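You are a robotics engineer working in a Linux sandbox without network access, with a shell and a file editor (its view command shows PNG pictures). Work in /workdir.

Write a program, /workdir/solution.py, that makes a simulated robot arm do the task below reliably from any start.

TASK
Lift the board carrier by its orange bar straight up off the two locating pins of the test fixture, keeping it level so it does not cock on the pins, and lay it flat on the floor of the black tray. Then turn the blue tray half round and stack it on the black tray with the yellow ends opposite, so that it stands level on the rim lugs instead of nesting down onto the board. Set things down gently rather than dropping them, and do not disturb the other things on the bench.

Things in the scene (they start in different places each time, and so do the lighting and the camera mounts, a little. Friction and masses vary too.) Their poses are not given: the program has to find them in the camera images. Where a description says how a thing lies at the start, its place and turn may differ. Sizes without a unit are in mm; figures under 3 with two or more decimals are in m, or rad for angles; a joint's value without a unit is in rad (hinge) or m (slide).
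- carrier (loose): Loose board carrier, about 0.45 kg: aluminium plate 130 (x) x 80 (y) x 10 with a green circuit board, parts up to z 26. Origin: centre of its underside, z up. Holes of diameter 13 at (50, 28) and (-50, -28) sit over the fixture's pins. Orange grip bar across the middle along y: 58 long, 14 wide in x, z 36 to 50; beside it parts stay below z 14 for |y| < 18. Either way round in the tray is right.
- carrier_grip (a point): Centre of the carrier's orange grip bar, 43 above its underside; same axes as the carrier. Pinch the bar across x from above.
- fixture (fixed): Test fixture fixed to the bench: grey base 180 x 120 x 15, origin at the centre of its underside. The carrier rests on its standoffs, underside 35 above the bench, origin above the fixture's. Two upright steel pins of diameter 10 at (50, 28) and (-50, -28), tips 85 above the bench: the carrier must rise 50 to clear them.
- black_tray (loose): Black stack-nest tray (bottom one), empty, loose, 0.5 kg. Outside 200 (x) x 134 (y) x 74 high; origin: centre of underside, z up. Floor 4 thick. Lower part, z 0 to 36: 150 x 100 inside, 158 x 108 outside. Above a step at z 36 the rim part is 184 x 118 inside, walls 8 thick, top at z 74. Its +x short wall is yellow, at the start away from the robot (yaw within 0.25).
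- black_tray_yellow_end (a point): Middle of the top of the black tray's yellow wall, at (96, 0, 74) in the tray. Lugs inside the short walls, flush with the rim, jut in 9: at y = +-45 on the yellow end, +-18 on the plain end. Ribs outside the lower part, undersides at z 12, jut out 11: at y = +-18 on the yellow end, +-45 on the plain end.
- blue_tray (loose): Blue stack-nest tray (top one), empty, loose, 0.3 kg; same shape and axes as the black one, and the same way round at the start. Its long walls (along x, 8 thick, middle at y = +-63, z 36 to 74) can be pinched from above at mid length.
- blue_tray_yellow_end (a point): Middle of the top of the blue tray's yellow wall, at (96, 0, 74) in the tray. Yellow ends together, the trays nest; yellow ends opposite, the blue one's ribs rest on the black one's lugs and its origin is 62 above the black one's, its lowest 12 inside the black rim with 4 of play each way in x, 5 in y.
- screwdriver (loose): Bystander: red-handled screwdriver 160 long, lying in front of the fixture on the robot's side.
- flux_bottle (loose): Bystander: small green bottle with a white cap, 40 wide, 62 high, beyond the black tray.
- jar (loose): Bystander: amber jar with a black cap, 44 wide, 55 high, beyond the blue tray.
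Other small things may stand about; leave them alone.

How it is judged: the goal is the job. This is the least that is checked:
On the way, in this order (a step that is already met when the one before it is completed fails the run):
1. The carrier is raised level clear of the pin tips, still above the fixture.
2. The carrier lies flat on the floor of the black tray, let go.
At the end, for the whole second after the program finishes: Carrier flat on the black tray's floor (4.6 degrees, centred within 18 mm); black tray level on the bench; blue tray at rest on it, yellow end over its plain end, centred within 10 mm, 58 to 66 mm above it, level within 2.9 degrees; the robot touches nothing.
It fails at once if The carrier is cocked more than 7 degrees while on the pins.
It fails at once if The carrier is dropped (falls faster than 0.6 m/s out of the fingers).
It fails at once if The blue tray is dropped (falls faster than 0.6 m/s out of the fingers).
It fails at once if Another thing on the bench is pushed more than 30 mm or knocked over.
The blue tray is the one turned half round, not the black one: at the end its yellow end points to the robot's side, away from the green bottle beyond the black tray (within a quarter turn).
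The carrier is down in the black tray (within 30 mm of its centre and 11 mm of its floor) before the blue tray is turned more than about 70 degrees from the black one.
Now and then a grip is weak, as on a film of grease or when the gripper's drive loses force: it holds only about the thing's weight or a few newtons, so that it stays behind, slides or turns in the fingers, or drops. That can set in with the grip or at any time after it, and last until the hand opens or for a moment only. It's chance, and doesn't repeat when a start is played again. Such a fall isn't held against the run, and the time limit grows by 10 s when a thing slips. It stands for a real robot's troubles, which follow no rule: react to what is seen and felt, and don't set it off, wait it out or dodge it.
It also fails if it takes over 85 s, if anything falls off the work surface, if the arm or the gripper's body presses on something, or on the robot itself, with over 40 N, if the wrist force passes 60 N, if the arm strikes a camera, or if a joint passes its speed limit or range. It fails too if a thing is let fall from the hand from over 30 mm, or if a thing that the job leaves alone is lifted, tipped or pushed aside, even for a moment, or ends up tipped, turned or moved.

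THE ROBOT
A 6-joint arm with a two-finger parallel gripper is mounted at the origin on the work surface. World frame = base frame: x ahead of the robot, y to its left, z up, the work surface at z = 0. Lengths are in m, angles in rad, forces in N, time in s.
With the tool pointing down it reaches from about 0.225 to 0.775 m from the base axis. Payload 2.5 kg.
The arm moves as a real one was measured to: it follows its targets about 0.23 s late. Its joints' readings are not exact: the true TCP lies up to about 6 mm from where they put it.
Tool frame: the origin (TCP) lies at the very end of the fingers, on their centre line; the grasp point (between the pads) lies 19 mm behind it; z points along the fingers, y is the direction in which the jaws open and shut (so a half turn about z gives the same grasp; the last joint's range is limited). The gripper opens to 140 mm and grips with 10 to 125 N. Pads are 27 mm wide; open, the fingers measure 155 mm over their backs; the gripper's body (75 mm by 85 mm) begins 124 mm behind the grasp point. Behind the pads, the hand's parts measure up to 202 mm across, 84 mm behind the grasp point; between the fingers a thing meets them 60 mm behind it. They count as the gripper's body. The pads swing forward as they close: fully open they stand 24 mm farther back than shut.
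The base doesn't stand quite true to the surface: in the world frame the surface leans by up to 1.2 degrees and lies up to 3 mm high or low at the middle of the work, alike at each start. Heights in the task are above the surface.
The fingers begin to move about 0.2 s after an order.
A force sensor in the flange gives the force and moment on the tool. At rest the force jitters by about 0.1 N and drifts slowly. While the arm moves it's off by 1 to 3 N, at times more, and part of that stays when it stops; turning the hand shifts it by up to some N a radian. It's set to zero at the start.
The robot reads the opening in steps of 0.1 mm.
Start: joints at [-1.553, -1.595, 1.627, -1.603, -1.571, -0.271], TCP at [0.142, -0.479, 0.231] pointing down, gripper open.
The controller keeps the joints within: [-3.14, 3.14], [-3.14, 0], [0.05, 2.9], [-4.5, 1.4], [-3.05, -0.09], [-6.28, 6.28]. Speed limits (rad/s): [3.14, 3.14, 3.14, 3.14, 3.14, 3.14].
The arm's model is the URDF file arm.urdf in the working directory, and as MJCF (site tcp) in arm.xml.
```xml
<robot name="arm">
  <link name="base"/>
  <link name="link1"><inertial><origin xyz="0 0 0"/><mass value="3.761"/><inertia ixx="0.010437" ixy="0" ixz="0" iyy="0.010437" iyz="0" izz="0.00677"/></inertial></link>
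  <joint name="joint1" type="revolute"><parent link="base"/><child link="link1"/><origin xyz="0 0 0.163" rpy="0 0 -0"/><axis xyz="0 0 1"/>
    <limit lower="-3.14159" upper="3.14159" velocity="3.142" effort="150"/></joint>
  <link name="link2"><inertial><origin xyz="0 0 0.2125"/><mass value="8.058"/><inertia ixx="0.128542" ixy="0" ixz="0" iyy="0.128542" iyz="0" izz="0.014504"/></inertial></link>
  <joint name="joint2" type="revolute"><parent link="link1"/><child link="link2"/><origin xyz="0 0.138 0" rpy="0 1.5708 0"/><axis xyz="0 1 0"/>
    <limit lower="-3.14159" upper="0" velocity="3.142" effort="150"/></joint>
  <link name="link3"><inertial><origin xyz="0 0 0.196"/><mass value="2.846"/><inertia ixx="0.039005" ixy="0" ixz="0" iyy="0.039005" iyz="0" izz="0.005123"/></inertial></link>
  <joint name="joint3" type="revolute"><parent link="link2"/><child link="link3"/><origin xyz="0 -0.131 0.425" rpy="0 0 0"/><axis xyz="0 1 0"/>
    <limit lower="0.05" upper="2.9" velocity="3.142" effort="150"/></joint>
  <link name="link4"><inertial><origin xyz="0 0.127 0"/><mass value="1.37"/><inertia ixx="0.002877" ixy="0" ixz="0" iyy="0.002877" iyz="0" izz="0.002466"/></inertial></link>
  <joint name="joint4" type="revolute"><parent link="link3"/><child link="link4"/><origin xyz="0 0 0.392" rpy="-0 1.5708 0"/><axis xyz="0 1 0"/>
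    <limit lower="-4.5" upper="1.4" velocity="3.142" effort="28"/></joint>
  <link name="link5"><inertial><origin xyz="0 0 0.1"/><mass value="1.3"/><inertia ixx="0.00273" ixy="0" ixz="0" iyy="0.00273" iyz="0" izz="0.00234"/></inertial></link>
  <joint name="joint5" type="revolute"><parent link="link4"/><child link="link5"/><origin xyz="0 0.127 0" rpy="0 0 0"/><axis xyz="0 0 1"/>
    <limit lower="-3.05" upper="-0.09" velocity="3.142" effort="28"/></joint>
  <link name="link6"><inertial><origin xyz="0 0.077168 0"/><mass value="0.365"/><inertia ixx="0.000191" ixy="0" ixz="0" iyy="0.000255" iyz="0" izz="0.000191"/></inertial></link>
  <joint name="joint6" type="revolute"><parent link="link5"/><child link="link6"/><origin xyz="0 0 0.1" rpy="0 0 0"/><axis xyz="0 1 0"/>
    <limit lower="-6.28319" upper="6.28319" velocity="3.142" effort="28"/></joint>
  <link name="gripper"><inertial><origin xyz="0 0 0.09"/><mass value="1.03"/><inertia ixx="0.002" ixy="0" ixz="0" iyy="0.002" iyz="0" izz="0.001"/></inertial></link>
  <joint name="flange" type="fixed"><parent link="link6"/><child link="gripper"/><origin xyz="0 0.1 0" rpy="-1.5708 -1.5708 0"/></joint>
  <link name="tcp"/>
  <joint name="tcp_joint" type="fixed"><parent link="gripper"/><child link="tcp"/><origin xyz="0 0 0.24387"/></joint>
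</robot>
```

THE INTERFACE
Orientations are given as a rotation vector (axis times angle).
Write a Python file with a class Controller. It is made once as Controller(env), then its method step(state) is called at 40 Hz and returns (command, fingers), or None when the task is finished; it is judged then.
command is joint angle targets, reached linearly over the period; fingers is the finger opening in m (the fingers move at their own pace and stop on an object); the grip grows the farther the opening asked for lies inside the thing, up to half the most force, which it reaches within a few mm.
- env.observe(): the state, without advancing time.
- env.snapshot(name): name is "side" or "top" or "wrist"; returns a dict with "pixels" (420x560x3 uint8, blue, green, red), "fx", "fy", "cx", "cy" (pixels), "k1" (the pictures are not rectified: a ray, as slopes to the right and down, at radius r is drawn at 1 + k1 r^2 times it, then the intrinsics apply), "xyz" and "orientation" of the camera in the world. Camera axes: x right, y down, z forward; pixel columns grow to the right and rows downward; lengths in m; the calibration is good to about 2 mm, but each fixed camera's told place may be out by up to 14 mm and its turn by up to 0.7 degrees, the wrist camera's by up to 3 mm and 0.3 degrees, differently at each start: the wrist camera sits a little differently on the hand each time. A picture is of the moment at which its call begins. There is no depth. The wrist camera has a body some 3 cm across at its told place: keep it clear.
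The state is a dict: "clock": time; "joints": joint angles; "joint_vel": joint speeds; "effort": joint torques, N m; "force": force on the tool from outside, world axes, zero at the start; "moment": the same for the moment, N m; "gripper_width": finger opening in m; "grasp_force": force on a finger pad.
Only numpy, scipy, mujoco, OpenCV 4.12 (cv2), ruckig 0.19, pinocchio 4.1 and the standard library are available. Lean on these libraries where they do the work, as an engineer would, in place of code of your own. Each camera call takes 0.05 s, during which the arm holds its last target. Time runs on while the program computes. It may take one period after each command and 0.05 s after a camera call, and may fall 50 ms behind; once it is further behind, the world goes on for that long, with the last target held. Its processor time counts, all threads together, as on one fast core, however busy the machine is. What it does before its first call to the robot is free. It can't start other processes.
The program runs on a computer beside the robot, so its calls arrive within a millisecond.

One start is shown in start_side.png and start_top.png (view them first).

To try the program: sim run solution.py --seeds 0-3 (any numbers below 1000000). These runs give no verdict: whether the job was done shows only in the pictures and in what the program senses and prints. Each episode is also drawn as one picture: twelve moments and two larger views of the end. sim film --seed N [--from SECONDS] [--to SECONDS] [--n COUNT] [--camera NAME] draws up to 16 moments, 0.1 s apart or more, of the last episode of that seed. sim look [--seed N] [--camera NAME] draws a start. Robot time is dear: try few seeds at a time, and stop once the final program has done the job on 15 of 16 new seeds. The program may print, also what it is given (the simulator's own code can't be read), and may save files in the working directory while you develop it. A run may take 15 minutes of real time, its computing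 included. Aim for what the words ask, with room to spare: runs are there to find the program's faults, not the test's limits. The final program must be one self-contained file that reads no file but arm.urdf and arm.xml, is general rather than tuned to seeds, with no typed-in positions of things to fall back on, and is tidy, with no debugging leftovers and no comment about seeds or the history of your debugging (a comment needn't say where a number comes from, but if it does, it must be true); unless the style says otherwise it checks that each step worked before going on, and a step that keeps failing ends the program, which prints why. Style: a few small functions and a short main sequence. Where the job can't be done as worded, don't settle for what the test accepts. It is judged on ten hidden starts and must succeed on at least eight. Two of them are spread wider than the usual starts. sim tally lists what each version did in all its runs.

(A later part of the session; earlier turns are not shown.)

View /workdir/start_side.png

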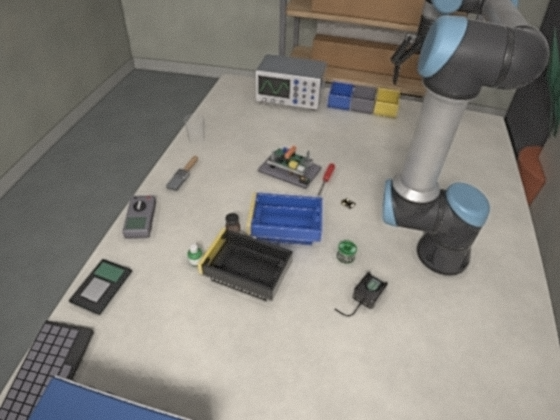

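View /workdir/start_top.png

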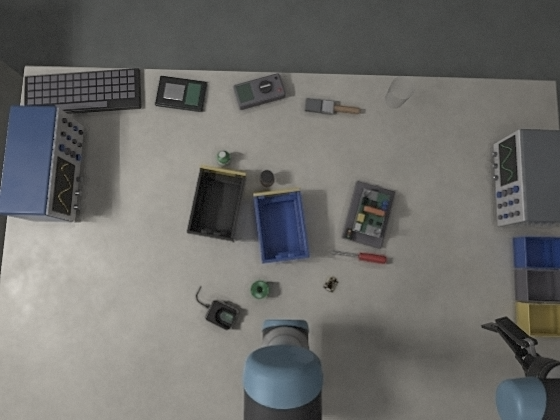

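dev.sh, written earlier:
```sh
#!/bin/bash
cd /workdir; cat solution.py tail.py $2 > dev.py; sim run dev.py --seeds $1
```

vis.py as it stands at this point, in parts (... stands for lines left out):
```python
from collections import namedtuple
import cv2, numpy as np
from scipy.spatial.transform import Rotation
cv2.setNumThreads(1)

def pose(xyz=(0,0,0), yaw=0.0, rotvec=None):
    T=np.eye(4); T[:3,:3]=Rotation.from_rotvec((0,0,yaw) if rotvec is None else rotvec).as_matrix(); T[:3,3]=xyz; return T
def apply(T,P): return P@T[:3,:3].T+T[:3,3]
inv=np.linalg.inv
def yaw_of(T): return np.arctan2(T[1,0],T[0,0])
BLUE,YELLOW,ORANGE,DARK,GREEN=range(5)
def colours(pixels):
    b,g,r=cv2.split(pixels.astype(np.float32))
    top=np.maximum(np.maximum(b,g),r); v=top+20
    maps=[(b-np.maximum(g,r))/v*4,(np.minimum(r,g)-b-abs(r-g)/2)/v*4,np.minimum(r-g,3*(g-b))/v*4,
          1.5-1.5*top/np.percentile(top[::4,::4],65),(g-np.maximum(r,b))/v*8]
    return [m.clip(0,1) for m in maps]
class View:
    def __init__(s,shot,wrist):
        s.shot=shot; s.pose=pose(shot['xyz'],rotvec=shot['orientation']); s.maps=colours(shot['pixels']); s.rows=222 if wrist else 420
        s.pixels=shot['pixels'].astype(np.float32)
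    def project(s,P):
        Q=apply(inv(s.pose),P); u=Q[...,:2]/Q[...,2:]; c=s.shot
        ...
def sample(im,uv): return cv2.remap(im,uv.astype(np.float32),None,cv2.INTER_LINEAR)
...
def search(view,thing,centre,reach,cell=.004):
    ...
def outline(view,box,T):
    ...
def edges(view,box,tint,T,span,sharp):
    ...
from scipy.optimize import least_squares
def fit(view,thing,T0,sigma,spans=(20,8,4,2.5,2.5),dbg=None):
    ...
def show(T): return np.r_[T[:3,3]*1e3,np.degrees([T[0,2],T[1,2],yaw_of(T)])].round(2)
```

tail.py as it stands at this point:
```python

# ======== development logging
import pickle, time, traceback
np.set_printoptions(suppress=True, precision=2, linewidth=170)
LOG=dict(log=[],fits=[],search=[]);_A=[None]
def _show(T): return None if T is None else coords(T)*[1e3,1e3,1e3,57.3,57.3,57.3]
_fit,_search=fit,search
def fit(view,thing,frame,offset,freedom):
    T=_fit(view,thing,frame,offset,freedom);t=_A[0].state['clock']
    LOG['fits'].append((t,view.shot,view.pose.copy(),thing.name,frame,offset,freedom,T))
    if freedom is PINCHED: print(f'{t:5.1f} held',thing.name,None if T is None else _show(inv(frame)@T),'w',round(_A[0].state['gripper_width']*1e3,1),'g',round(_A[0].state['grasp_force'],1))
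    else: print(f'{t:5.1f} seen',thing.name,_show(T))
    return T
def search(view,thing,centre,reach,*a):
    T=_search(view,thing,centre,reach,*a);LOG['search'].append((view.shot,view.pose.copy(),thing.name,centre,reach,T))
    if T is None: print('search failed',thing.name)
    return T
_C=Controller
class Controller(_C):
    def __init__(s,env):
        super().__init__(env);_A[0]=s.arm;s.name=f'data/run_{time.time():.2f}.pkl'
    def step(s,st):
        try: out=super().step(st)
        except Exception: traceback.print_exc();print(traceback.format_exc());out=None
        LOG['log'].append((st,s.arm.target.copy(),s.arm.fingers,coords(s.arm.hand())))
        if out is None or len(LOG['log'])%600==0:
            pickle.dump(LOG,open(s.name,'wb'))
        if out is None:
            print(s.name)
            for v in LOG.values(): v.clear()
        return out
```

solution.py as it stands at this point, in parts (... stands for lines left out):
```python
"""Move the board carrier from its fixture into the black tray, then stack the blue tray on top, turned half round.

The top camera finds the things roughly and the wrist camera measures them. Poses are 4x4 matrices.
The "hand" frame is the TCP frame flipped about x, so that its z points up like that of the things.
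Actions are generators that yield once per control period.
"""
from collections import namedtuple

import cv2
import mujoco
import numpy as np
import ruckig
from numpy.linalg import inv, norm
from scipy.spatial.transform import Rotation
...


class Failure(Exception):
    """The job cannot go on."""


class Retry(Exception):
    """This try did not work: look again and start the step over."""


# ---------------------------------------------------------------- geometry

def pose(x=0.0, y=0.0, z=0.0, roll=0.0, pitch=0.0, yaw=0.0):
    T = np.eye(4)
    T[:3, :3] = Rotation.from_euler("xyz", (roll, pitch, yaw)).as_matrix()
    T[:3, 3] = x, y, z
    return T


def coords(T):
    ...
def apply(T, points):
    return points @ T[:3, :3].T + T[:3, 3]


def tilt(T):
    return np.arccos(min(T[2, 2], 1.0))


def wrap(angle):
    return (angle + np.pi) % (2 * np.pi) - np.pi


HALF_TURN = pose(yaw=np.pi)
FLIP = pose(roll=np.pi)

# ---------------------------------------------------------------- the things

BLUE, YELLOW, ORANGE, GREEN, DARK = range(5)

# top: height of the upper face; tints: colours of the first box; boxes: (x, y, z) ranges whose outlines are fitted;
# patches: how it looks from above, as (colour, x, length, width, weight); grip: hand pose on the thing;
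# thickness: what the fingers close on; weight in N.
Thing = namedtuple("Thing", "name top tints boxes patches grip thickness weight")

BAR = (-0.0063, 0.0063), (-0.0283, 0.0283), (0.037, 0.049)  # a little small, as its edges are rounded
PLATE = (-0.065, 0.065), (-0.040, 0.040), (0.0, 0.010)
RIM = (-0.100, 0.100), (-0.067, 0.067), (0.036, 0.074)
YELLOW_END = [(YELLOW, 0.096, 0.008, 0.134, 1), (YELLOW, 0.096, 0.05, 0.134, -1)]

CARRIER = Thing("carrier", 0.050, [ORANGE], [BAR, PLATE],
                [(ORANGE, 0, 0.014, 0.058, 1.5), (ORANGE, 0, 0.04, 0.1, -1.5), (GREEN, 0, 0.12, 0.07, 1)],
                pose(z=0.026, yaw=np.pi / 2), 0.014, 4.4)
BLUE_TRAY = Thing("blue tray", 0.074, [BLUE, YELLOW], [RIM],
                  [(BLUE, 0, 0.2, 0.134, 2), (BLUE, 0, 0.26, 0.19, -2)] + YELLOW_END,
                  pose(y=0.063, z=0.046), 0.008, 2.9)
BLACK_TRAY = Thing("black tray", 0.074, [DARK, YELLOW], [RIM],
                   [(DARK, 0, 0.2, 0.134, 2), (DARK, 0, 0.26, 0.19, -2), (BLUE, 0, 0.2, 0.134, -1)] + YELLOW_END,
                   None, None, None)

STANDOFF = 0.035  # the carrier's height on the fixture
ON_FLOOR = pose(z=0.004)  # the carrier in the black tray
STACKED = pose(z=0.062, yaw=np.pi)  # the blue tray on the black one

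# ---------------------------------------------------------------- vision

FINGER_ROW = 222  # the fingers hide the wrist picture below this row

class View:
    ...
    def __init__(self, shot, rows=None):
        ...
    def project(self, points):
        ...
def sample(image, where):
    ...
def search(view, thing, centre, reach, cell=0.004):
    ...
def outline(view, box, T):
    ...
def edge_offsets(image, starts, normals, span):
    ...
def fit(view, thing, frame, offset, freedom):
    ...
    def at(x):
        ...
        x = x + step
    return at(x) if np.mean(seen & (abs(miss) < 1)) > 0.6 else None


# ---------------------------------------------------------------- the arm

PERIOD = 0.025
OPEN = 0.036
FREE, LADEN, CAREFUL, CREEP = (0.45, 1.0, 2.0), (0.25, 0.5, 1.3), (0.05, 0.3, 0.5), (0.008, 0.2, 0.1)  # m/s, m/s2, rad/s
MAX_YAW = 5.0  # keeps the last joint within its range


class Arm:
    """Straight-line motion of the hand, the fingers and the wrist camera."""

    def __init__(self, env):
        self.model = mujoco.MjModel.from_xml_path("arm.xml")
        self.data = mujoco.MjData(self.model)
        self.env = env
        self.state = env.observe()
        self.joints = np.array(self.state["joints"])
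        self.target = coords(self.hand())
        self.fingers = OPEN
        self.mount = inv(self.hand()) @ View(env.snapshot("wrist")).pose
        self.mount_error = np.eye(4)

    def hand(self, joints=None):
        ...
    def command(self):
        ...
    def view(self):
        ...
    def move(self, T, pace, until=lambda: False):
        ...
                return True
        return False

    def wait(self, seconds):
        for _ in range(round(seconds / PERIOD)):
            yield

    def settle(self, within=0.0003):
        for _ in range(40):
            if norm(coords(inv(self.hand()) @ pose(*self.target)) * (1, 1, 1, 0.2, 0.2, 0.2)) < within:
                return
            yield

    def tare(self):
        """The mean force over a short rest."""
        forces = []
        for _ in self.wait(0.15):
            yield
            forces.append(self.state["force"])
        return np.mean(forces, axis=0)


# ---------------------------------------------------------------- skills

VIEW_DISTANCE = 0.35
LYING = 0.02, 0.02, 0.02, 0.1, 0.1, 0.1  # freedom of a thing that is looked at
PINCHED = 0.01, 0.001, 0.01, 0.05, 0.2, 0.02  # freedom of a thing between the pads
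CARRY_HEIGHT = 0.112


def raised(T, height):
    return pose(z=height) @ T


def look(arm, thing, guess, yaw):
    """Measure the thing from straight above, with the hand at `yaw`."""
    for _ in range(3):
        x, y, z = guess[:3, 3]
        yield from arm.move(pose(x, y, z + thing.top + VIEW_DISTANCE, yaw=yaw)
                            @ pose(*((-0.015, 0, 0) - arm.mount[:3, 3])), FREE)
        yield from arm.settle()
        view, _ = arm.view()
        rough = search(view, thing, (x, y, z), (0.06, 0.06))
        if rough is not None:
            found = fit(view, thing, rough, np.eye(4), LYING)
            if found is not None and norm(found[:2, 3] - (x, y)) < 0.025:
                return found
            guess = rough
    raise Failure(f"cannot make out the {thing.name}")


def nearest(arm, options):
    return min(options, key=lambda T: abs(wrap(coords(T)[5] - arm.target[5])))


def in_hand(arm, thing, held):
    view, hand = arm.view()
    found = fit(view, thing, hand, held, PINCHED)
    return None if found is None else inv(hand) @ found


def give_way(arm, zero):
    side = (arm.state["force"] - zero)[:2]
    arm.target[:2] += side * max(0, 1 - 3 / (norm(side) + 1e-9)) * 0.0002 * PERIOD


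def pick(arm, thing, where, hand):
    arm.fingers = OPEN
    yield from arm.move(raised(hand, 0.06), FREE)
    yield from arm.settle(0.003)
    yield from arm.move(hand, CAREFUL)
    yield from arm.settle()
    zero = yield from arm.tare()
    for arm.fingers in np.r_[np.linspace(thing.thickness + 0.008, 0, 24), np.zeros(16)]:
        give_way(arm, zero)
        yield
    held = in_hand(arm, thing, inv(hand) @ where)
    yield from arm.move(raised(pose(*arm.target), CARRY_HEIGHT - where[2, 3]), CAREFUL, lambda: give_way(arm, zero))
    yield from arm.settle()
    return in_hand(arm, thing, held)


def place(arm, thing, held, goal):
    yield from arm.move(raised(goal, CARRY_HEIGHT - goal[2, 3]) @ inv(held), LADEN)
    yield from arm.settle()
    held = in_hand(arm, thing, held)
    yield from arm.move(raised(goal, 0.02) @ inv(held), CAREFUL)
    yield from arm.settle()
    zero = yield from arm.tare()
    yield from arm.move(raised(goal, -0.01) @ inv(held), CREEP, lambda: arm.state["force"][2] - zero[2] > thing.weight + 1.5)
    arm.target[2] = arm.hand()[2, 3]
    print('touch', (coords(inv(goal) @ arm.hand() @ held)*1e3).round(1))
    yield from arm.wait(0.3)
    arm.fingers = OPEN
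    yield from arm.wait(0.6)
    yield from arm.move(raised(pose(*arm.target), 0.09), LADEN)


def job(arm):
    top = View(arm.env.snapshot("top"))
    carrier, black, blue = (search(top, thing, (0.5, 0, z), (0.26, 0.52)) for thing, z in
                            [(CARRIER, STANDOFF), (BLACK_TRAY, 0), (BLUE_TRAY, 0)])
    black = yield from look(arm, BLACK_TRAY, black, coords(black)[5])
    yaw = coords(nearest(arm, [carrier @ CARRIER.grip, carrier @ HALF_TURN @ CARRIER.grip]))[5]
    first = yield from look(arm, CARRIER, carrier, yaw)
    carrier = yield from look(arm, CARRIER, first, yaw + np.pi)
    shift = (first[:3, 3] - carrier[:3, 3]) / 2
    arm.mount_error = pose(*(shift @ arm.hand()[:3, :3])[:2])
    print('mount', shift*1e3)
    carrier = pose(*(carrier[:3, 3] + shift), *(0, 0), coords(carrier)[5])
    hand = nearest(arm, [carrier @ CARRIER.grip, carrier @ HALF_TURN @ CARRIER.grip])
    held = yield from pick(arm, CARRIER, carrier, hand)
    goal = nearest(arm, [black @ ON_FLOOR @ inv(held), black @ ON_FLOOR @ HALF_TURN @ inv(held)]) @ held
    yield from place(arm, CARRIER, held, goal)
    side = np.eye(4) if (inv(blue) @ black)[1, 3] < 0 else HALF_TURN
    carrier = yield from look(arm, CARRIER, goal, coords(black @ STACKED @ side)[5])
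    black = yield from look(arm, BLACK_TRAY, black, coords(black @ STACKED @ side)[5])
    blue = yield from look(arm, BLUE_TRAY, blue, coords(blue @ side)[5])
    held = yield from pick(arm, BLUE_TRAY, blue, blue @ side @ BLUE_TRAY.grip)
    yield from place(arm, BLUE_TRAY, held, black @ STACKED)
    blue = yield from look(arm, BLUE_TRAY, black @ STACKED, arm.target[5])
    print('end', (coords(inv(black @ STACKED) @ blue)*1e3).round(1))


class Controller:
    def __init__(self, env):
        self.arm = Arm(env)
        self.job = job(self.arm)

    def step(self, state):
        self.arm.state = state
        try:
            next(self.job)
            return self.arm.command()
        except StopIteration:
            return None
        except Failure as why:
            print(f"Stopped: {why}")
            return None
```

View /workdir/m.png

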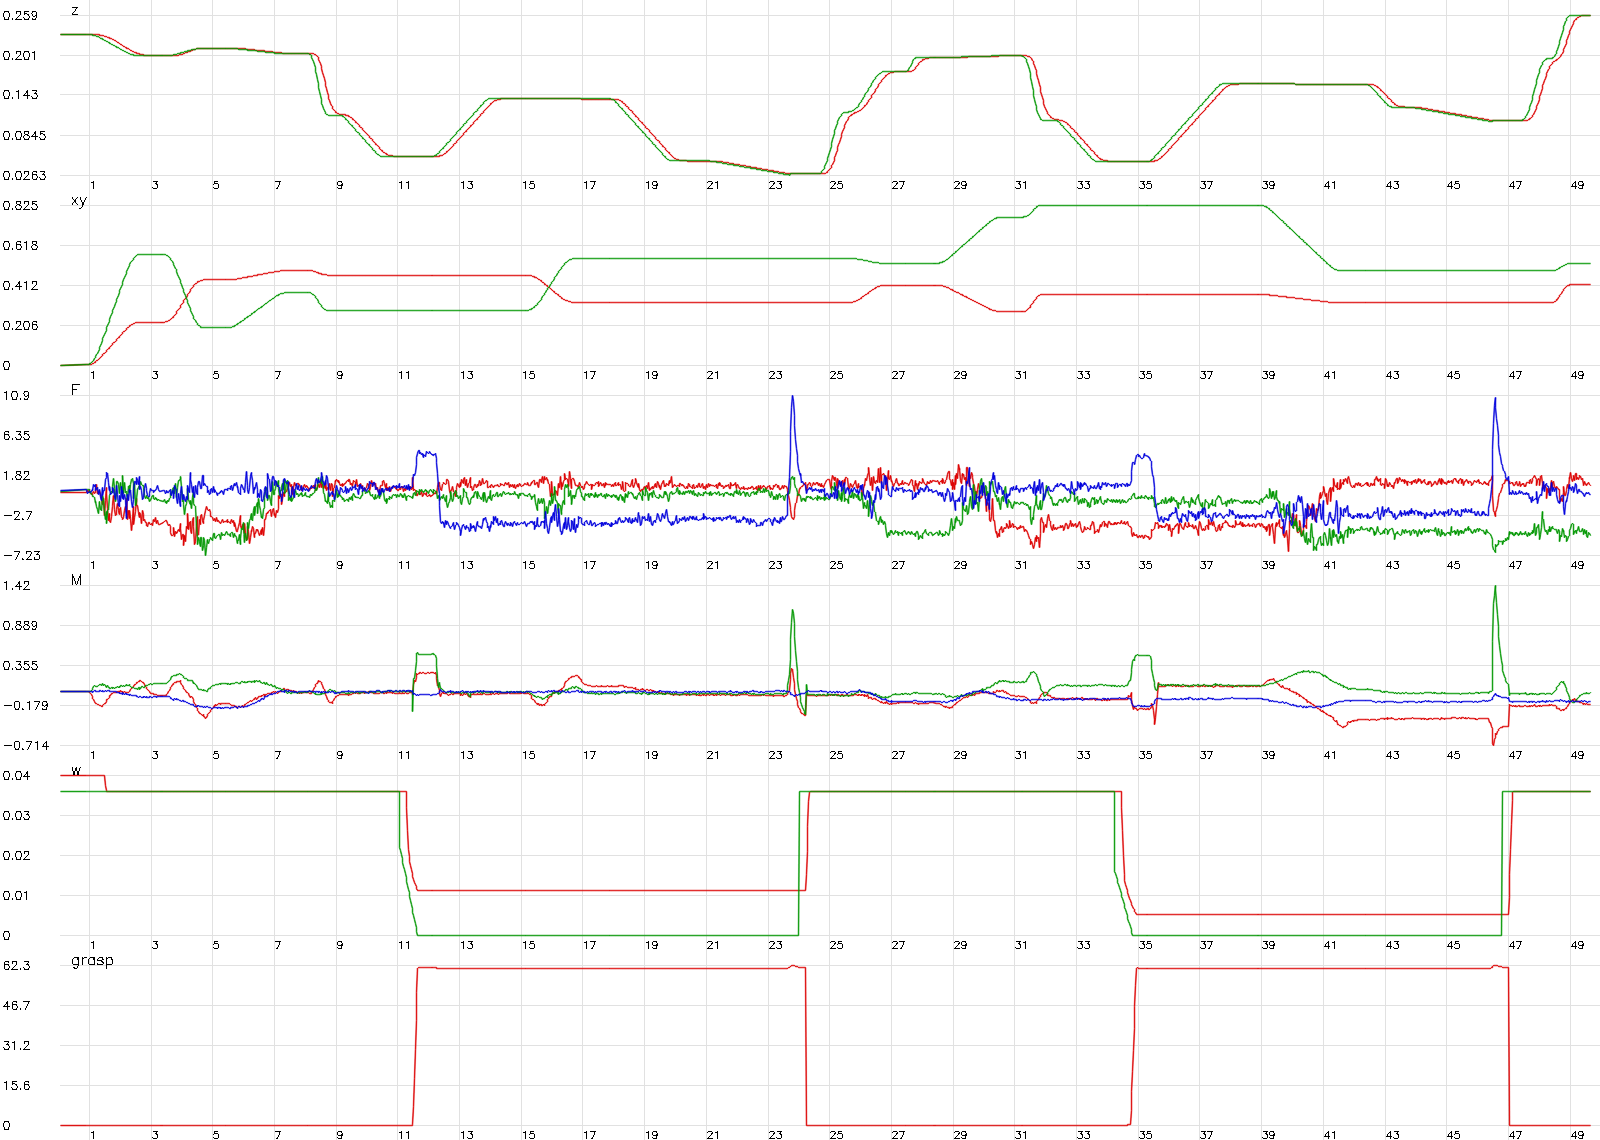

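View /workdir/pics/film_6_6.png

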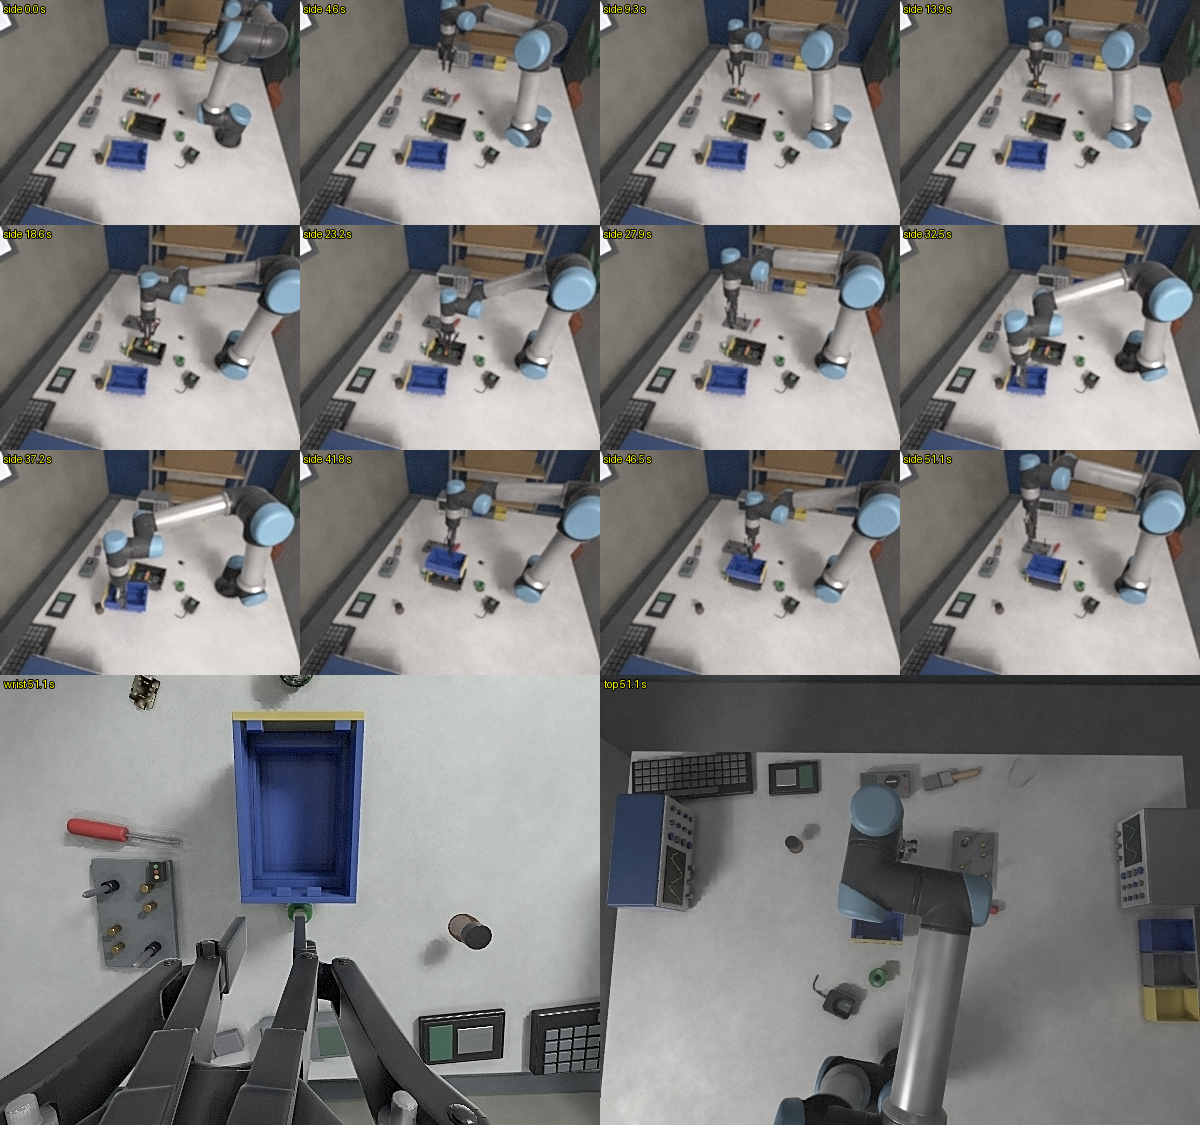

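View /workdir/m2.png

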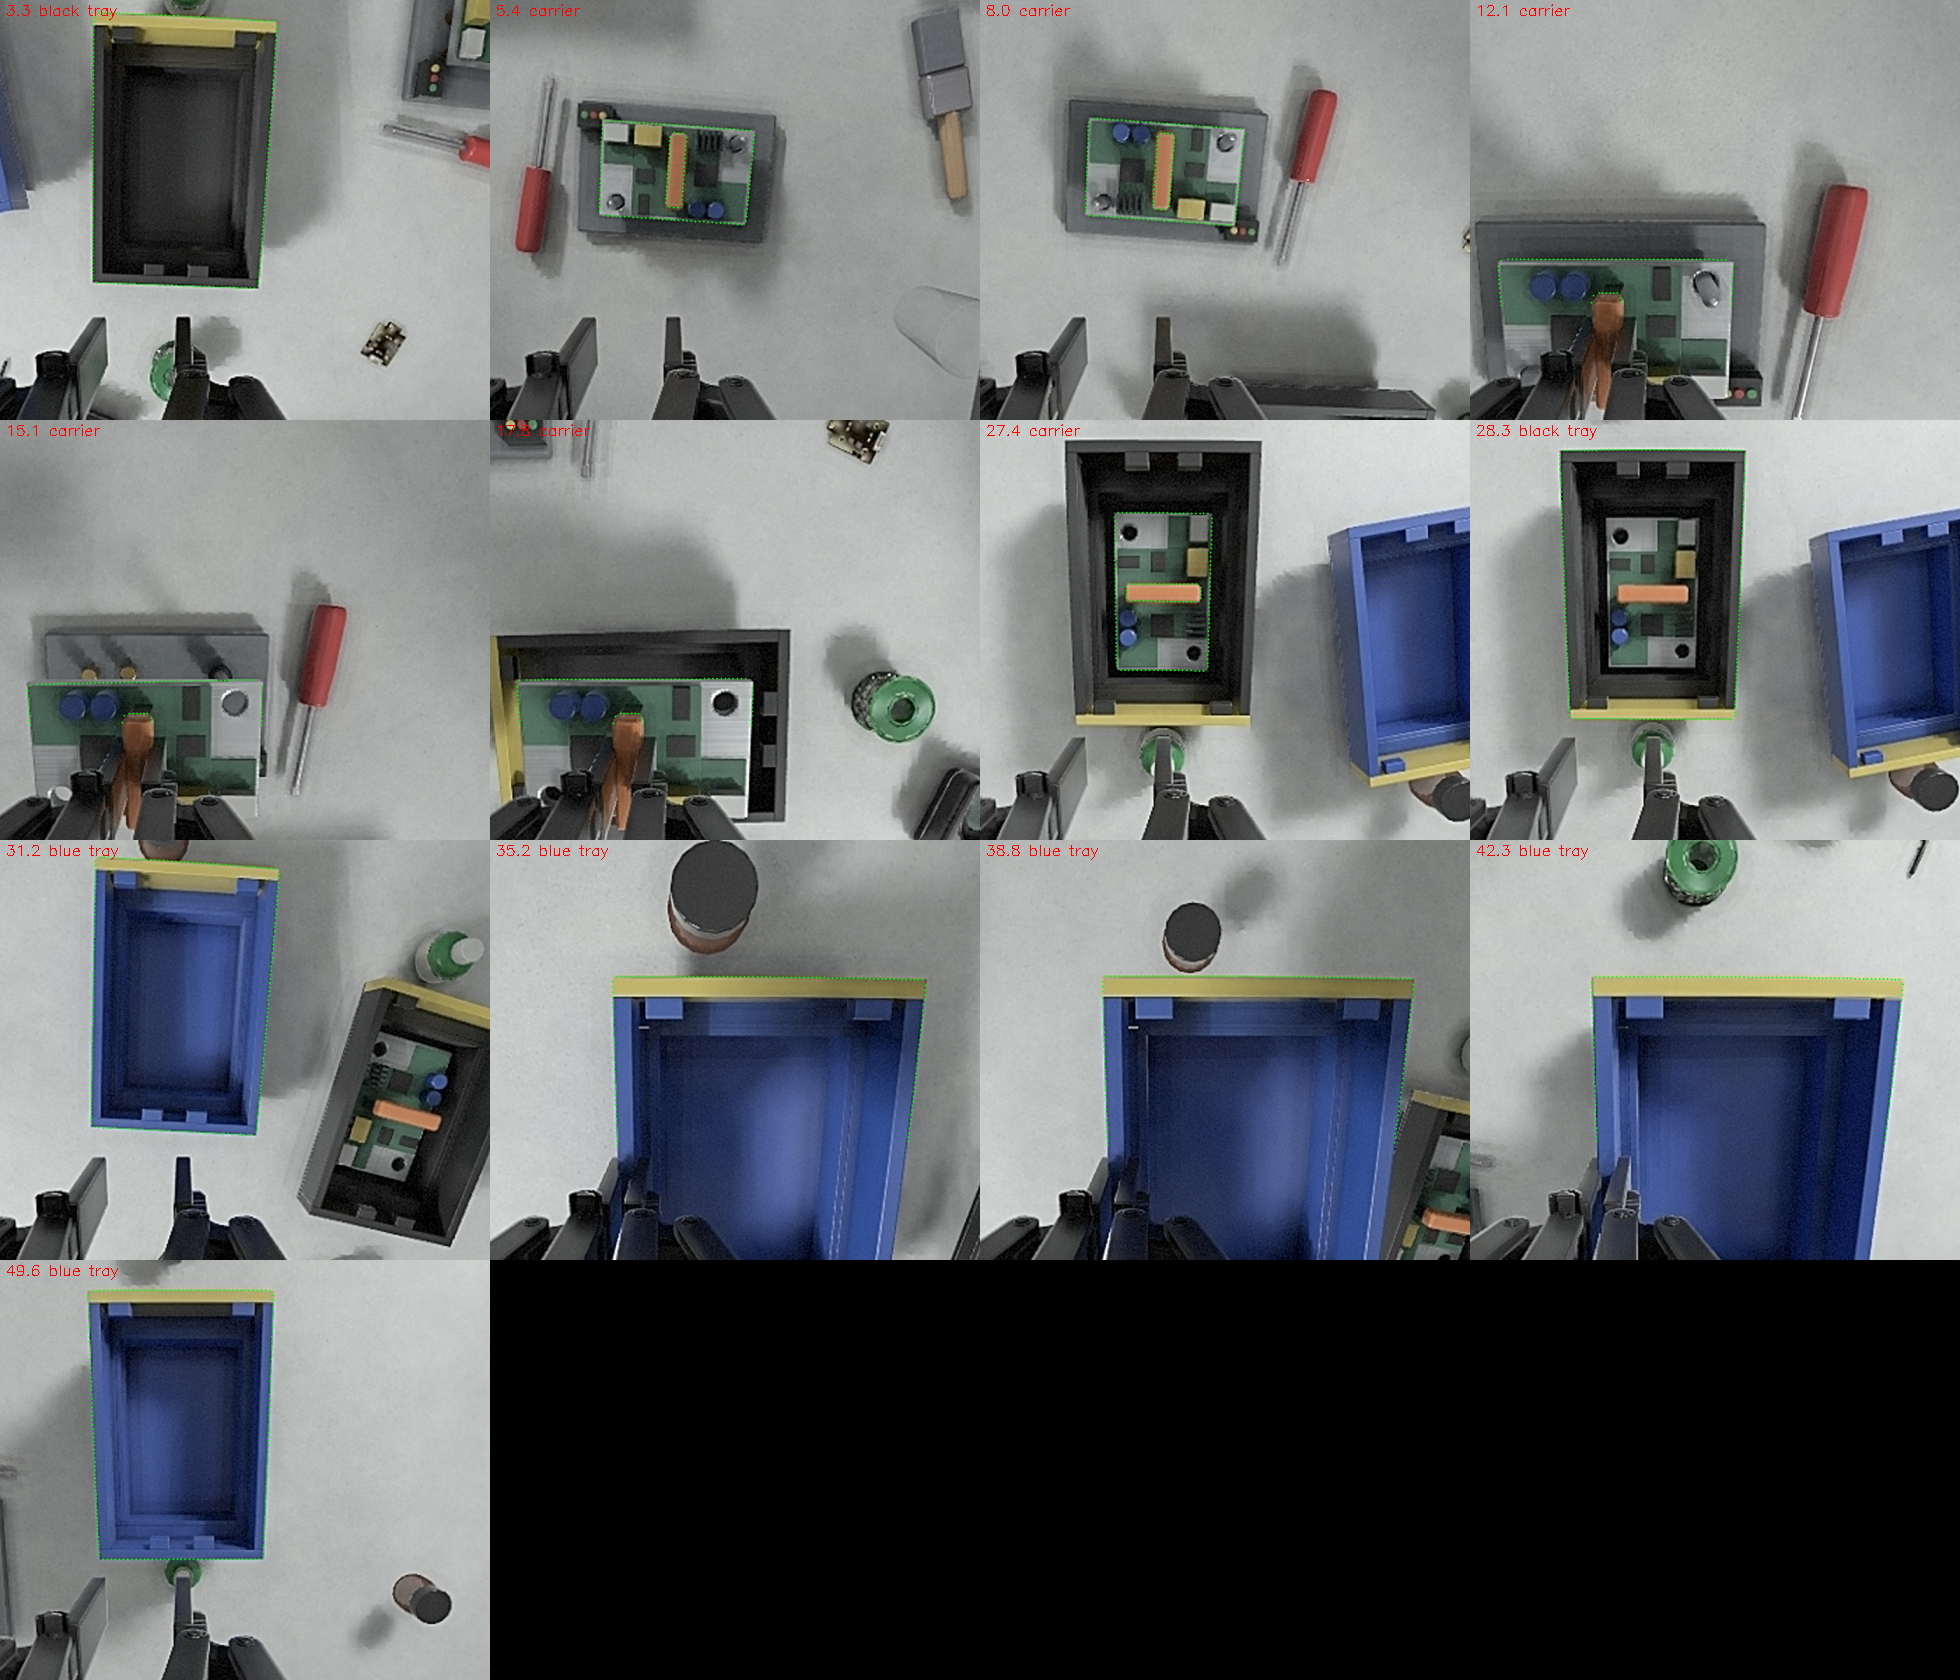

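```bash
cd /workdir; python3 - <<'E'
s=open('solution.py').read()
a=s.index('# ---------------------------------------------------------------- skills'); b=s.index('class Controller:')
new='''# ---------------------------------------------------------------- skills

VIEW_DISTANCE = 0.35
CARRY_HEIGHT = 0.11  # underside of a carried thing: clear of pins and rims even if it slides down the pads
LYING = 0.02, 0.02, 0.02, 0.1, 0.1, 0.1  # freedom of a thing that is looked at
PINCHED = 0.01, 0.001, 0.01, 0.05, 0.2, 0.02  # freedom of a thing between the pads
TRIES = 4


def survey(arm, things):
    """Rough poses from the top camera; the arm must be at its starting place."""
    view = View(arm.env.snapshot("top"))
    found = [search(view, thing, (0.5, 0, thing.height), (0.27, 0.53)) for thing in things]
    for thing, T in zip(things, found):
        if T is None:
            raise Failure(f"the top camera does not see the {thing.name}")
    return found


def look(arm, thing, guess, yaw):
    """Measure the thing from straight above, with the hand at `yaw`; None if it cannot be made out."""
    for _ in range(3):
        x, y, z = guess[:3, 3]
        camera = pose(x, y, z + thing.top + VIEW_DISTANCE, yaw=yaw) @ pose(x=-0.015)
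        yield from arm.move(camera @ pose(*-arm.mount[:3, 3]), FREE)
        yield from arm.settle()
        view, _ = arm.view()
        guess = search(view, thing, (x, y, z), (0.08, 0.08))
        if guess is None:
            return None
        found = fit(view, thing, guess, np.eye(4), LYING)
        if found is not None and norm(found[:2, 3] - (x, y)) < 0.03:
            return found
    return None


def find(arm, thing, guess, yaw):
    """Look for the thing near the guess, and failing that on the whole bench."""
    found = yield from look(arm, thing, guess, yaw)
    if found is None:
        yield from arm.move(arm.home, FREE)
        yield from arm.settle(0.01)
        found = yield from look(arm, thing, *survey(arm, [thing]), yaw)
    if found is None:
        raise Failure(f"the wrist camera cannot make out the {thing.name}")
    return found


def calibrate(arm, thing, guess, yaw):
    """Measure the thing twice, half a turn apart: half the difference is the wrist camera's offset."""
    first = yield from find(arm, thing, guess, yaw)
    second = yield from find(arm, thing, first, yaw + np.pi)
    shift = (apply(first, (0, 0, thing.top)) - apply(second, (0, 0, thing.top))) / 2
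    if norm(shift) > 0.008:
        raise Failure(f"two views of the {thing.name} disagree")
    arm.mount_error = pose(*(shift @ arm.hand()[:3, :3])[:2])
    return pose(*shift) @ second


def in_hand(arm, thing, held):
    """The thing's pose in the hand: `held` itself unless it is seen to have moved; None if it cannot be made out."""
    view, hand = arm.view()
    found = fit(view, thing, hand, held, PINCHED)
    if found is None:
        return None
    change = inv(hand) @ found @ inv(held)
    return change @ held if norm(change[:3, 3]) > 0.006 or tilt(change) > thing.wobble else held


def gripping(arm, thing):
    return arm.state["gripper_width"] > thing.thickness - 0.006


def firm(arm, thing):
    return abs(arm.state["gripper_width"] - thing.thickness) < 0.006 and arm.state["grasp_force"] > 30


def let_go(arm, thing):
    """Open the fingers and draw them out upwards."""
    arm.fingers = thing.thickness + CLEARANCE
    yield from arm.wait(0.45)
    yield from arm.move(pose(*arm.target) @ pose(z=0.04), LADEN)
    yield from arm.move(raised(pose(*arm.target), 0.05), FREE)


def grasp(arm, thing, hand):
    """Bring the hand down to the pose `hand` and pinch. Returns the force reading of the empty hand."""
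    arm.fingers = thing.thickness + CLEARANCE
    yield from arm.move(hand @ pose(z=0.08), FREE)
    yield from arm.move(hand @ pose(z=0.036), LADEN)
    zero = yield from arm.tare()
    if (yield from arm.move(hand, CAREFUL, lambda: arm.state["force"][2] - zero[2] > 7)):
        arm.target[2] = arm.hand()[2, 3] + 0.003
        yield from let_go(arm, thing)
        raise Retry("the fingers met something on the way down")
    zero = yield from arm.tare()
    for arm.fingers in np.r_[np.linspace(thing.thickness + 0.006, 0, 16), np.zeros(14)]:
        arm.give_way(zero)
        yield
    if not firm(arm, thing):
        yield from let_go(arm, thing)
        raise Retry("the fingers got no firm grip")
    return zero


def lift(arm, thing, held, zero, height):
    """Raise the thing straight up until its underside is at `height`; put it back if the grip fails early."""
    start, ticks = pose(*arm.target), itertools.count(1)
    seen = held

    def trouble():
        nonlocal seen
        arm.give_way(zero)
        if arm.target[2] - start[2, 3] < thing.undo:
            if next(ticks) % 10 == 0:
                seen = in_hand(arm, thing, held)
            return seen is not held or not firm(arm, thing) or norm(arm.state["force"] - zero) > 30
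        return not gripping(arm, thing)

    rise = max(height - (start @ held)[2, 3], 0.06)
    if (yield from arm.move(raised(start, rise), LIFT, trouble)):
        if gripping(arm, thing):
            slide = 0.01 if seen is None else held[2, 3] - seen[2, 3]
            yield from set_down(arm, thing, raised(start, np.clip(slide, 0, 0.025)))
        yield from let_go(arm, thing)
        raise Retry("it slipped or stuck while being lifted")


def carry(arm, thing, held, goal, height):
    """Bring the thing over the goal. Returns its pose in the hand there."""
    if not (yield from arm.move(raised(goal, height - goal[2, 3]) @ inv(held), LADEN, lambda: not gripping(arm, thing))):
        yield from arm.settle(0.004)
    if not gripping(arm, thing):
        raise Dropped(arm.hand() @ held)
    seen = in_hand(arm, thing, held)
    if seen is None or seen is held:
        return held
    yield from arm.move(raised(goal, height - goal[2, 3]) @ inv(seen), LADEN)
    return seen


def set_down(arm, thing, hand):
    """Lower the thing until it is felt to land, which is expected with the hand at the pose `hand`."""
    def landed(margin):
        return lambda: arm.state["force"][2] - zero[2] > thing.weight + margin or not gripping(arm, thing)

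    zero = arm.state["force"]
    above = np.clip(arm.target[2] - hand[2, 3], 0, 0.016)
    if not (yield from arm.move(raised(hand, above), LIFT, landed(5))):
        zero = yield from arm.tare()
        yield from arm.move(raised(hand, -0.01), CREEP, landed(1.5))
    arm.target[2] = arm.hand()[2, 3]
    yield from arm.wait(0.1)


def transfer(arm, thing, where, hand, goal, height):
    """One try at moving the thing from `where` to `goal`. Returns where to look for it afterwards."""
    held = inv(hand) @ where
    try:
        zero = yield from grasp(arm, thing, hand)
        yield from lift(arm, thing, held, zero, height)
        held = yield from carry(arm, thing, held, goal, height)
    except Retry as why:
        print(f"{thing.name}: {why}")
        return where
    except Dropped as fall:
        print(f"{thing.name}: it fell out of the fingers")
        arm.fingers = thing.thickness + CLEARANCE
        return pose(*fall.args[0][:2, 3], height - CARRY_HEIGHT + 0.03)
    yield from set_down(arm, thing, goal @ inv(held))
    yield from let_go(arm, thing)
    return goal


# ---------------------------------------------------------------- the job

def nearest_turn(T, yaw):
    """T, or T turned half round, whichever has its yaw closer to the given one."""
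    return T if np.cos(yaw_of(T) - yaw) > 0 else T @ HALF_TURN


def levelled(T, thing):
    """T without its tilt, unless that is more than the error of measuring it."""
    return T if tilt(T) > 0.07 else pose(*apply(T, (0, 0, thing.top)), yaw=yaw_of(T)) @ pose(z=-thing.top)


def blue_grip(blue, black):
    """Hand pose in the blue tray: on the wall towards the black tray, unless there is no room for a finger."""
    def cost(grip):
        x, y, z = (inv(black) @ blue @ grip)[:3, 3]
        cramped = abs(x) < 0.135 and abs(y) < 0.102 and z < 0.085
        return cramped, np.hypot(x, y)

    return min([BLUE_TRAY.grip, HALF_TURN @ BLUE_TRAY.grip], key=cost)


def lies_at(T, goal, sideways, lean):
    error = inv(goal) @ T
    return norm(error[:2, 3]) < sideways and abs(error[2, 3]) < 0.006 and tilt(error) < lean


def load_carrier(arm, carrier, black, blue):
    """Get the carrier into the black tray. Returns the tray's pose as measured afterwards."""
    for _ in range(TRIES):
        carrier = levelled(carrier, CARRIER)
        hand = nearest_turn(carrier @ CARRIER.grip, arm.target[5])
        goal = nearest_turn(black @ ON_FLOOR, yaw_of(carrier))
        guess = yield from transfer(arm, CARRIER, carrier, hand, goal, black[2, 3] + CARRY_HEIGHT)
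        yaw = yaw_of(black @ STACKED @ blue_grip(blue, black)) if guess is goal else arm.target[5]
        carrier = yield from find(arm, CARRIER, guess, yaw)
        if norm(carrier[:2, 3] - black[:2, 3]) < 0.2:
            black = yield from find(arm, BLACK_TRAY, black, yaw)
        if lies_at(carrier, black @ ON_FLOOR, 0.015, 0.07):
            return black
    raise Failure("the carrier would not go into the black tray")


def stack_trays(arm, blue, black):
    blue = yield from find(arm, BLUE_TRAY, blue, yaw_of(blue @ blue_grip(blue, black)))
    for _ in range(TRIES):
        goal = black @ STACKED
        guess = yield from transfer(arm, BLUE_TRAY, blue, blue @ blue_grip(blue, black), goal, black[2, 3] + CARRY_HEIGHT)
        blue = yield from find(arm, BLUE_TRAY, guess, arm.target[5])
        if lies_at(blue, goal, 0.009, 0.045) and np.cos(yaw_of(blue) - yaw_of(goal)) > 0.99:
            return
    raise Failure("the blue tray would not stand on the black one")


def job(arm):
    carrier, black, blue = survey(arm, [CARRIER, BLACK_TRAY, BLUE_TRAY])
    black = yield from find(arm, BLACK_TRAY, black, yaw_of(black))
    carrier = yield from calibrate(arm, CARRIER, carrier, yaw_of(nearest_turn(carrier @ CARRIER.grip, arm.target[5])))
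    black = pose(*black[:3, :3] @ arm.mount_error[:3, 3]) @ black
    black = yield from load_carrier(arm, carrier, black, blue)
    yield from stack_trays(arm, blue, black)


'''
s=s[:a]+new+s[b:]
s=s.replace('from collections','import itertools\nfrom collections')
s=s.replace('''start the step over."""
''','''start the step over."""


class Dropped(Exception):
    """The thing left the fingers at the given pose."""
''')
s=s.replace('''def wrap(angle)''','''def yaw_of(T):
    return np.arctan2(T[1, 0], T[0, 0])


def raised(T, height):
    return pose(z=height) @ T


def wrap(angle)''')
s=s.replace('"name top tints boxes patches grip thickness weight")','"name height top tints boxes patches grip thickness weight undo wobble", defaults=[None] * 5)')
s=s.replace('"carrier", 0.050','"carrier", 0.035, 0.050').replace('tray", 0.074','tray", 0.0, 0.074')
s=s.replace('0.014, 4.4)','0.014, 4.4, 0.045, 0.12)').replace('0.008, 2.9)','0.008, 2.9, 0.2, 0.05)').replace(',\n                   None, None, None)',')')
s=s.replace("STANDOFF = 0.035  # the carrier's height on the fixture\n","")
s=s.replace('OPEN = 0.036\n','CLEARANCE = 0.02  # how much wider than a thing the fingers open\n').replace('self.fingers = OPEN','self.home = self.hand()\n        self.fingers = 0.034')
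s=s.replace('''FREE, LADEN, CAREFUL, CREEP = (0.45, 1.0, 2.0), (0.25, 0.5, 1.3), (0.05, 0.3, 0.5), (0.008, 0.2, 0.1)  # m/s, m/s2, rad/s''',
'''# Paces: speed in m/s, acceleration in m/s2, turning speed in rad/s.
FREE = 0.45, 1.2, 2.0
LADEN = 0.25, 0.6, 1.5
LIFT = 0.06, 0.3, 0.5
CAREFUL = 0.04, 0.4, 0.5
CREEP = 0.012, 0.2, 0.1''')
s=s.replace('within=0.0003','within=0.001')
s=s.replace('''        """The mean force over a short rest."""
        forces = []
        for _ in self.wait(0.15):''','''        """Come to rest and return the mean force reading."""
        yield from self.settle()
        forces = []
        for _ in self.wait(0.125):''')
s=s.replace('''        return np.mean(forces, axis=0)
''','''        return np.mean(forces, axis=0)

    def give_way(self, zero):
        """Shift the target with any sideways force beyond the sensor's error."""
        push = (self.state["force"] - zero)[:2]
        self.target[:2] += 0.0003 * PERIOD * push * (1 - 3 / max(norm(push), 3))
''')
open('solution.py','w').write(s)
t=open('tail.py').read()
t=t.replace("if freedom is PINCHED: print(f'{t:5.1f} held',thing.name,None if T is None else _show(inv(frame)@T),","if freedom is PINCHED: print(f'{t:5.1f} held',thing.name,None if T is None else _show(inv(frame)@T@inv(offset)),")
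t+='''
_sd=set_down
def set_down(arm,thing,hand):
    yield from _sd(arm,thing,hand)
    print(f"{arm.state['clock']:5.1f} touch",round((arm.target[2]-hand[2,3])*1e3,1))
'''
open('tail.py','w').write(t)
E
./dev.sh 0-3
```

```text
seed 0: ran (44.03 s, 1.12 s of it while the program computed)
  peaks (forces smoothed over 0.04 s; joint_speed as a share of its limit): {'wrist_N': 11.56, 'joint_speed': 0.71}
  printed:
      3.6 seen black tray [440.35 286.78  -1.89   0.89   0.64   4.97]
      6.2 seen carrier [ 411.3  -311.25   28.32   -0.58    0.7   -16.36]
      8.7 seen carrier [ 413.76 -307.3    28.65   -1.26    0.33  -16.29]
     12.9 held carrier [-0.4  -0.93  0.63 -1.54  3.28  0.24] w 11.2 g 60.8
     13.2 held carrier [-0.33 -0.89  0.28 -1.27  2.68  0.12] w 11.1 g 60.9
     13.5 held carrier [-0.62 -1.09 -3.68 -1.87  0.7   0.14] w 11.1 g 60.9
     17.5 held carrier [-0.36 -0.88  0.89 -1.61  3.38  0.3 ] w 11.1 g 60.8
     21.3 touch 1.4
     24.6 seen carrier [ 443.77  285.89    3.48    0.79    0.05 -174.83]
     25.4 seen black tray [442.1  286.33  -2.31   0.31   0.56   4.9 ]
     27.8 seen blue tray [521.24  58.65  -4.9    0.44   1.55 -15.99]
     32.1 held blue tray [-1.14 -1.18  2.85  1.31 -0.13  0.13] w 5.5 g 60.8
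     32.4 held blue tray [-1.06 -1.01  2.05  1.35 -0.01  0.02] w 5.4 g 60.8
     32.7 held blue tray [-0.88 -0.76  2.56  1.41  0.36 -0.2 ] w 5.4 g 60.8
     33.0 held blue tray [-0.88 -0.76  2.47  1.4   0.29 -0.19] w 5.4 g 60.8
     33.3 held blue tray [-0.85 -0.78  2.36  1.29  0.46 -0.24] w 5.4 g 60.8
     33.6 held blue tray [-0.91 -0.75  2.44  1.31  0.37 -0.2 ] w 5.4 g 60.8
     33.9 held blue tray [-0.8  -0.73  2.35  1.26  0.46 -0.26] w 5.4 g 60.8
     34.2 held blue tray [-0.71 -0.73  2.22  1.16  0.49 -0.27] w 5.4 g 60.8
     37.0 held blue tray [-0.35 -0.83  0.88  0.82 -0.51  0.09] w 5.4 g 60.9
     39.9 touch 0.6
     42.6 seen blue tray [ 444.54  285.13   60.56    0.15   -0.56 -175.  ]
    data/run_1799218195.37.pkl
seed 1: ran (60.87 s, 1.29 s of it while the program computed)
  peaks (forces smoothed over 0.04 s; joint_speed as a share of its limit): {'wrist_N': 15.47, 'joint_speed': 0.74}
  printed:
      2.6 seen black tray [ 415.74 -232.55   -7.04    0.61    1.35    6.73]
      5.2 seen carrier [ 424.39  359.71   33.87   -1.28   -1.09 -164.1 ]
      7.7 seen carrier [ 419.65  353.73   33.91   -0.01   -1.47 -164.15]
     12.0 held carrier [ 0.63 -0.69  2.5   0.28  3.    0.2 ] w 11.2 g 60.8
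     12.3 held carrier [ 0.61 -0.75  2.46  0.22  2.93  0.24] w 11.2 g 60.9
     12.6 held carrier [-0.   -0.79  3.79  0.26  6.19  0.37] w 11.2 g 60.9
     16.4 held carrier [ 0.61 -0.7   2.19  0.2   2.68  0.18] w 11.2 g 60.9
     20.2 touch 1.2
     25.1 seen carrier [ 418.08 -235.71   -1.76    0.52    1.98    6.84]
     25.9 seen black tray [ 412.81 -239.92   11.52    0.13   -0.03    6.5 ]
     30.9 held carrier [-3.61 -0.58 -1.56 -1.52 -0.66  0.31] w 11.2 g 60.8
     31.2 held carrier [-3.63 -0.57 -1.53 -1.22 -0.66  0.29] w 11.2 g 60.9
     31.5 held carrier [-1.88 -0.81  0.33 -0.71  3.26  0.11] w 11.2 g 60.9
     33.5 held carrier [-1.83 -0.74  0.35 -0.57  3.4  -0.03] w 11.2 g 60.9
     38.1 touch -8.6
     41.5 seen carrier [ 411.35 -238.05   -0.96    0.43    1.93    6.3 ]
     42.2 seen black tray [ 417.44 -234.59   -6.91    0.69    1.41    6.81]
     44.7 seen blue tray [611.29  18.56  -6.89  -0.93   1.05  -7.18]
     49.0 held blue tray [ 1.36 -0.96  1.53  0.78  0.03  0.09] w 5.4 g 61.2
     49.3 held blue tray [ 1.53 -0.77  0.16  0.96  0.07  0.11] w 5.4 g 61.0
     49.6 held blue tray [ 1.55 -0.76  0.18  0.98  0.08  0.1 ] w 5.4 g 61.0
     49.9 held blue tray [ 1.59 -0.76  0.2   1.    0.11  0.08] w 5.4 g 61.0
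     50.2 held blue tray [ 1.6  -0.75  0.22  1.01  0.11  0.07] w 5.4 g 61.0
     50.5 held blue tray [ 1.59 -0.76  0.22  1.04  0.07  0.08] w 5.4 g 61.0
     50.8 held blue tray [ 1.57 -0.77  0.31  1.1   0.06  0.09] w 5.4 g 61.0
     51.1 held blue tray [ 1.57 -0.78  0.3   1.14  0.    0.1 ] w 5.4 g 61.0
     53.9 held blue tray [ 1.37 -1.02 -0.36  0.74  0.04  0.12] w 5.4 g 61.1
     56.7 touch 2.2
     59.4 seen blue tray [ 419.95 -235.99   55.07   -0.92   -1.59 -173.06]
    data/run_1799218193.79.pkl
seed 2: ran (42.93 s, 1.1 s of it while the program computed)
  peaks (forces smoothed over 0.04 s; joint_speed as a share of its limit): {'wrist_N': 15.49, 'joint_speed': 0.91}
  printed:
      3.8 seen black tray [447.87 323.96  -2.57   0.14   0.73 -13.47]
      5.7 seen carrier [591.62  64.51  26.91   1.09  -0.19 166.48]
      8.2 seen carrier [591.78  70.23  26.03   1.42  -0.36 166.47]
     12.4 held carrier [-0.93 -0.32 -1.22 -1.12  2.75 -0.44] w 11.5 g 60.8
     12.8 held carrier [-0.3  -0.36 -1.54 -0.87  0.48  0.1 ] w 11.3 g 60.8
     13.1 held carrier [ 1.16 -0.11  5.41  1.27  0.89 -0.14] w 11.3 g 60.8
     15.7 held carrier [-0.55 -0.43  1.31 -0.34  3.27 -0.27] w 11.3 g 60.8
     19.8 touch -1.4
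     23.1 seen carrier [451.92 323.7    1.97   0.7   -0.11 166.69]
     23.8 seen black tray [449.81 324.67  -2.98   0.18   0.73 -13.49]
     26.3 seen blue tray [ 468.22 -344.88   -9.26    1.39    1.11  -28.19]
     30.6 held blue tray [-0.11 -0.32  1.32  0.46  0.2  -0.14] w 5.4 g 61.3
     30.9 held blue tray [-0.14 -0.39 -0.77  0.42 -0.07  0.06] w 5.4 g 61.3
     31.2 held blue tray [-0.08 -0.41 -0.82  0.41 -0.09  0.06] w 5.4 g 61.3
     31.5 held blue tray [-0.07 -0.42 -0.87  0.4  -0.13  0.07] w 5.4 g 61.3
     31.8 held blue tray [-0.03 -0.44 -0.92  0.38 -0.13  0.09] w 5.4 g 61.3
     32.1 held blue tray [-0.   -0.47 -0.96  0.37 -0.16  0.12] w 5.4 g 61.3
     32.4 held blue tray [-0.05 -0.46 -0.9   0.36 -0.06  0.11] w 5.4 g 61.3
     32.7 held blue tray [ 0.   -0.47 -1.02  0.38 -0.24  0.12] w 5.4 g 61.3
     33.0 held blue tray [-0.01 -0.46 -1.01  0.39 -0.22  0.11] w 5.4 g 61.3
     36.0 held blue tray [-0.04 -0.17 -1.23  0.09 -0.27  0.09] w 5.4 g 61.3
     38.8 touch 1.7
     41.5 seen blue tray [451.8  323.81  59.25  -0.39  -0.51 166.37]
    data/run_1799218194.47.pkl
seed 3: ran (42.53 s, 1.05 s of it while the program computed)
  peaks (forces smoothed over 0.04 s; joint_speed as a share of its limit): {'wrist_N': 21.41, 'joint_speed': 0.63}
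  printed:
      2.6 seen black tray [ 514.5  -279.77   -8.28    1.27    1.09  -13.54]
      5.1 seen carrier [387.63 331.66  29.87  -2.24   0.51   3.17]
      7.6 seen carrier [385.38 329.82  27.37  -1.68   1.92   2.84]
     11.9 held carrier [-0.32 -0.15  6.73  1.21  2.86  0.1 ] w 11.6 g 60.8
     13.2 touch 0.3
    carrier: it slipped or stuck while being lifted
     15.9 seen carrier [387.05 331.11  26.3   -1.94   2.03   2.71]
     20.2 held carrier [-0.62 -0.16  9.23  1.2   2.81  0.24] w 11.8 g 60.8
     21.6 touch 0.2
    carrier: it slipped or stuck while being lifted
     24.4 seen carrier [387.39 330.79  27.36  -2.08   1.59   2.66]
     28.6 held carrier [-0.5  -0.15  8.13  1.24  2.71  0.25] w 11.7 g 60.8
     30.0 touch 0.3
    carrier: it slipped or stuck while being lifted
     32.7 seen carrier [387.34 330.66  27.29  -2.33   1.64   2.75]
     37.0 held carrier [-0.66 -0.23  8.25  1.26  2.88  0.31] w 11.7 g 60.8
     38.4 touch 0.2
    carrier: it slipped or stuck while being lifted
     41.1 seen carrier [387.62 330.78  28.73  -1.93   1.28   2.83]
    Stopped: the carrier would not go into the black tray
    data/run_1799218194.55.pkl
seed 0 drawn, picture: /workdir/pics/film_10_0.png
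seed 1 drawn, picture: /workdir/pics/film_10_1.png
seed 2 drawn, picture: /workdir/pics/film_10_2.png
seed 3 drawn, picture: /workdir/pics/film_10_3.png
4 run
```

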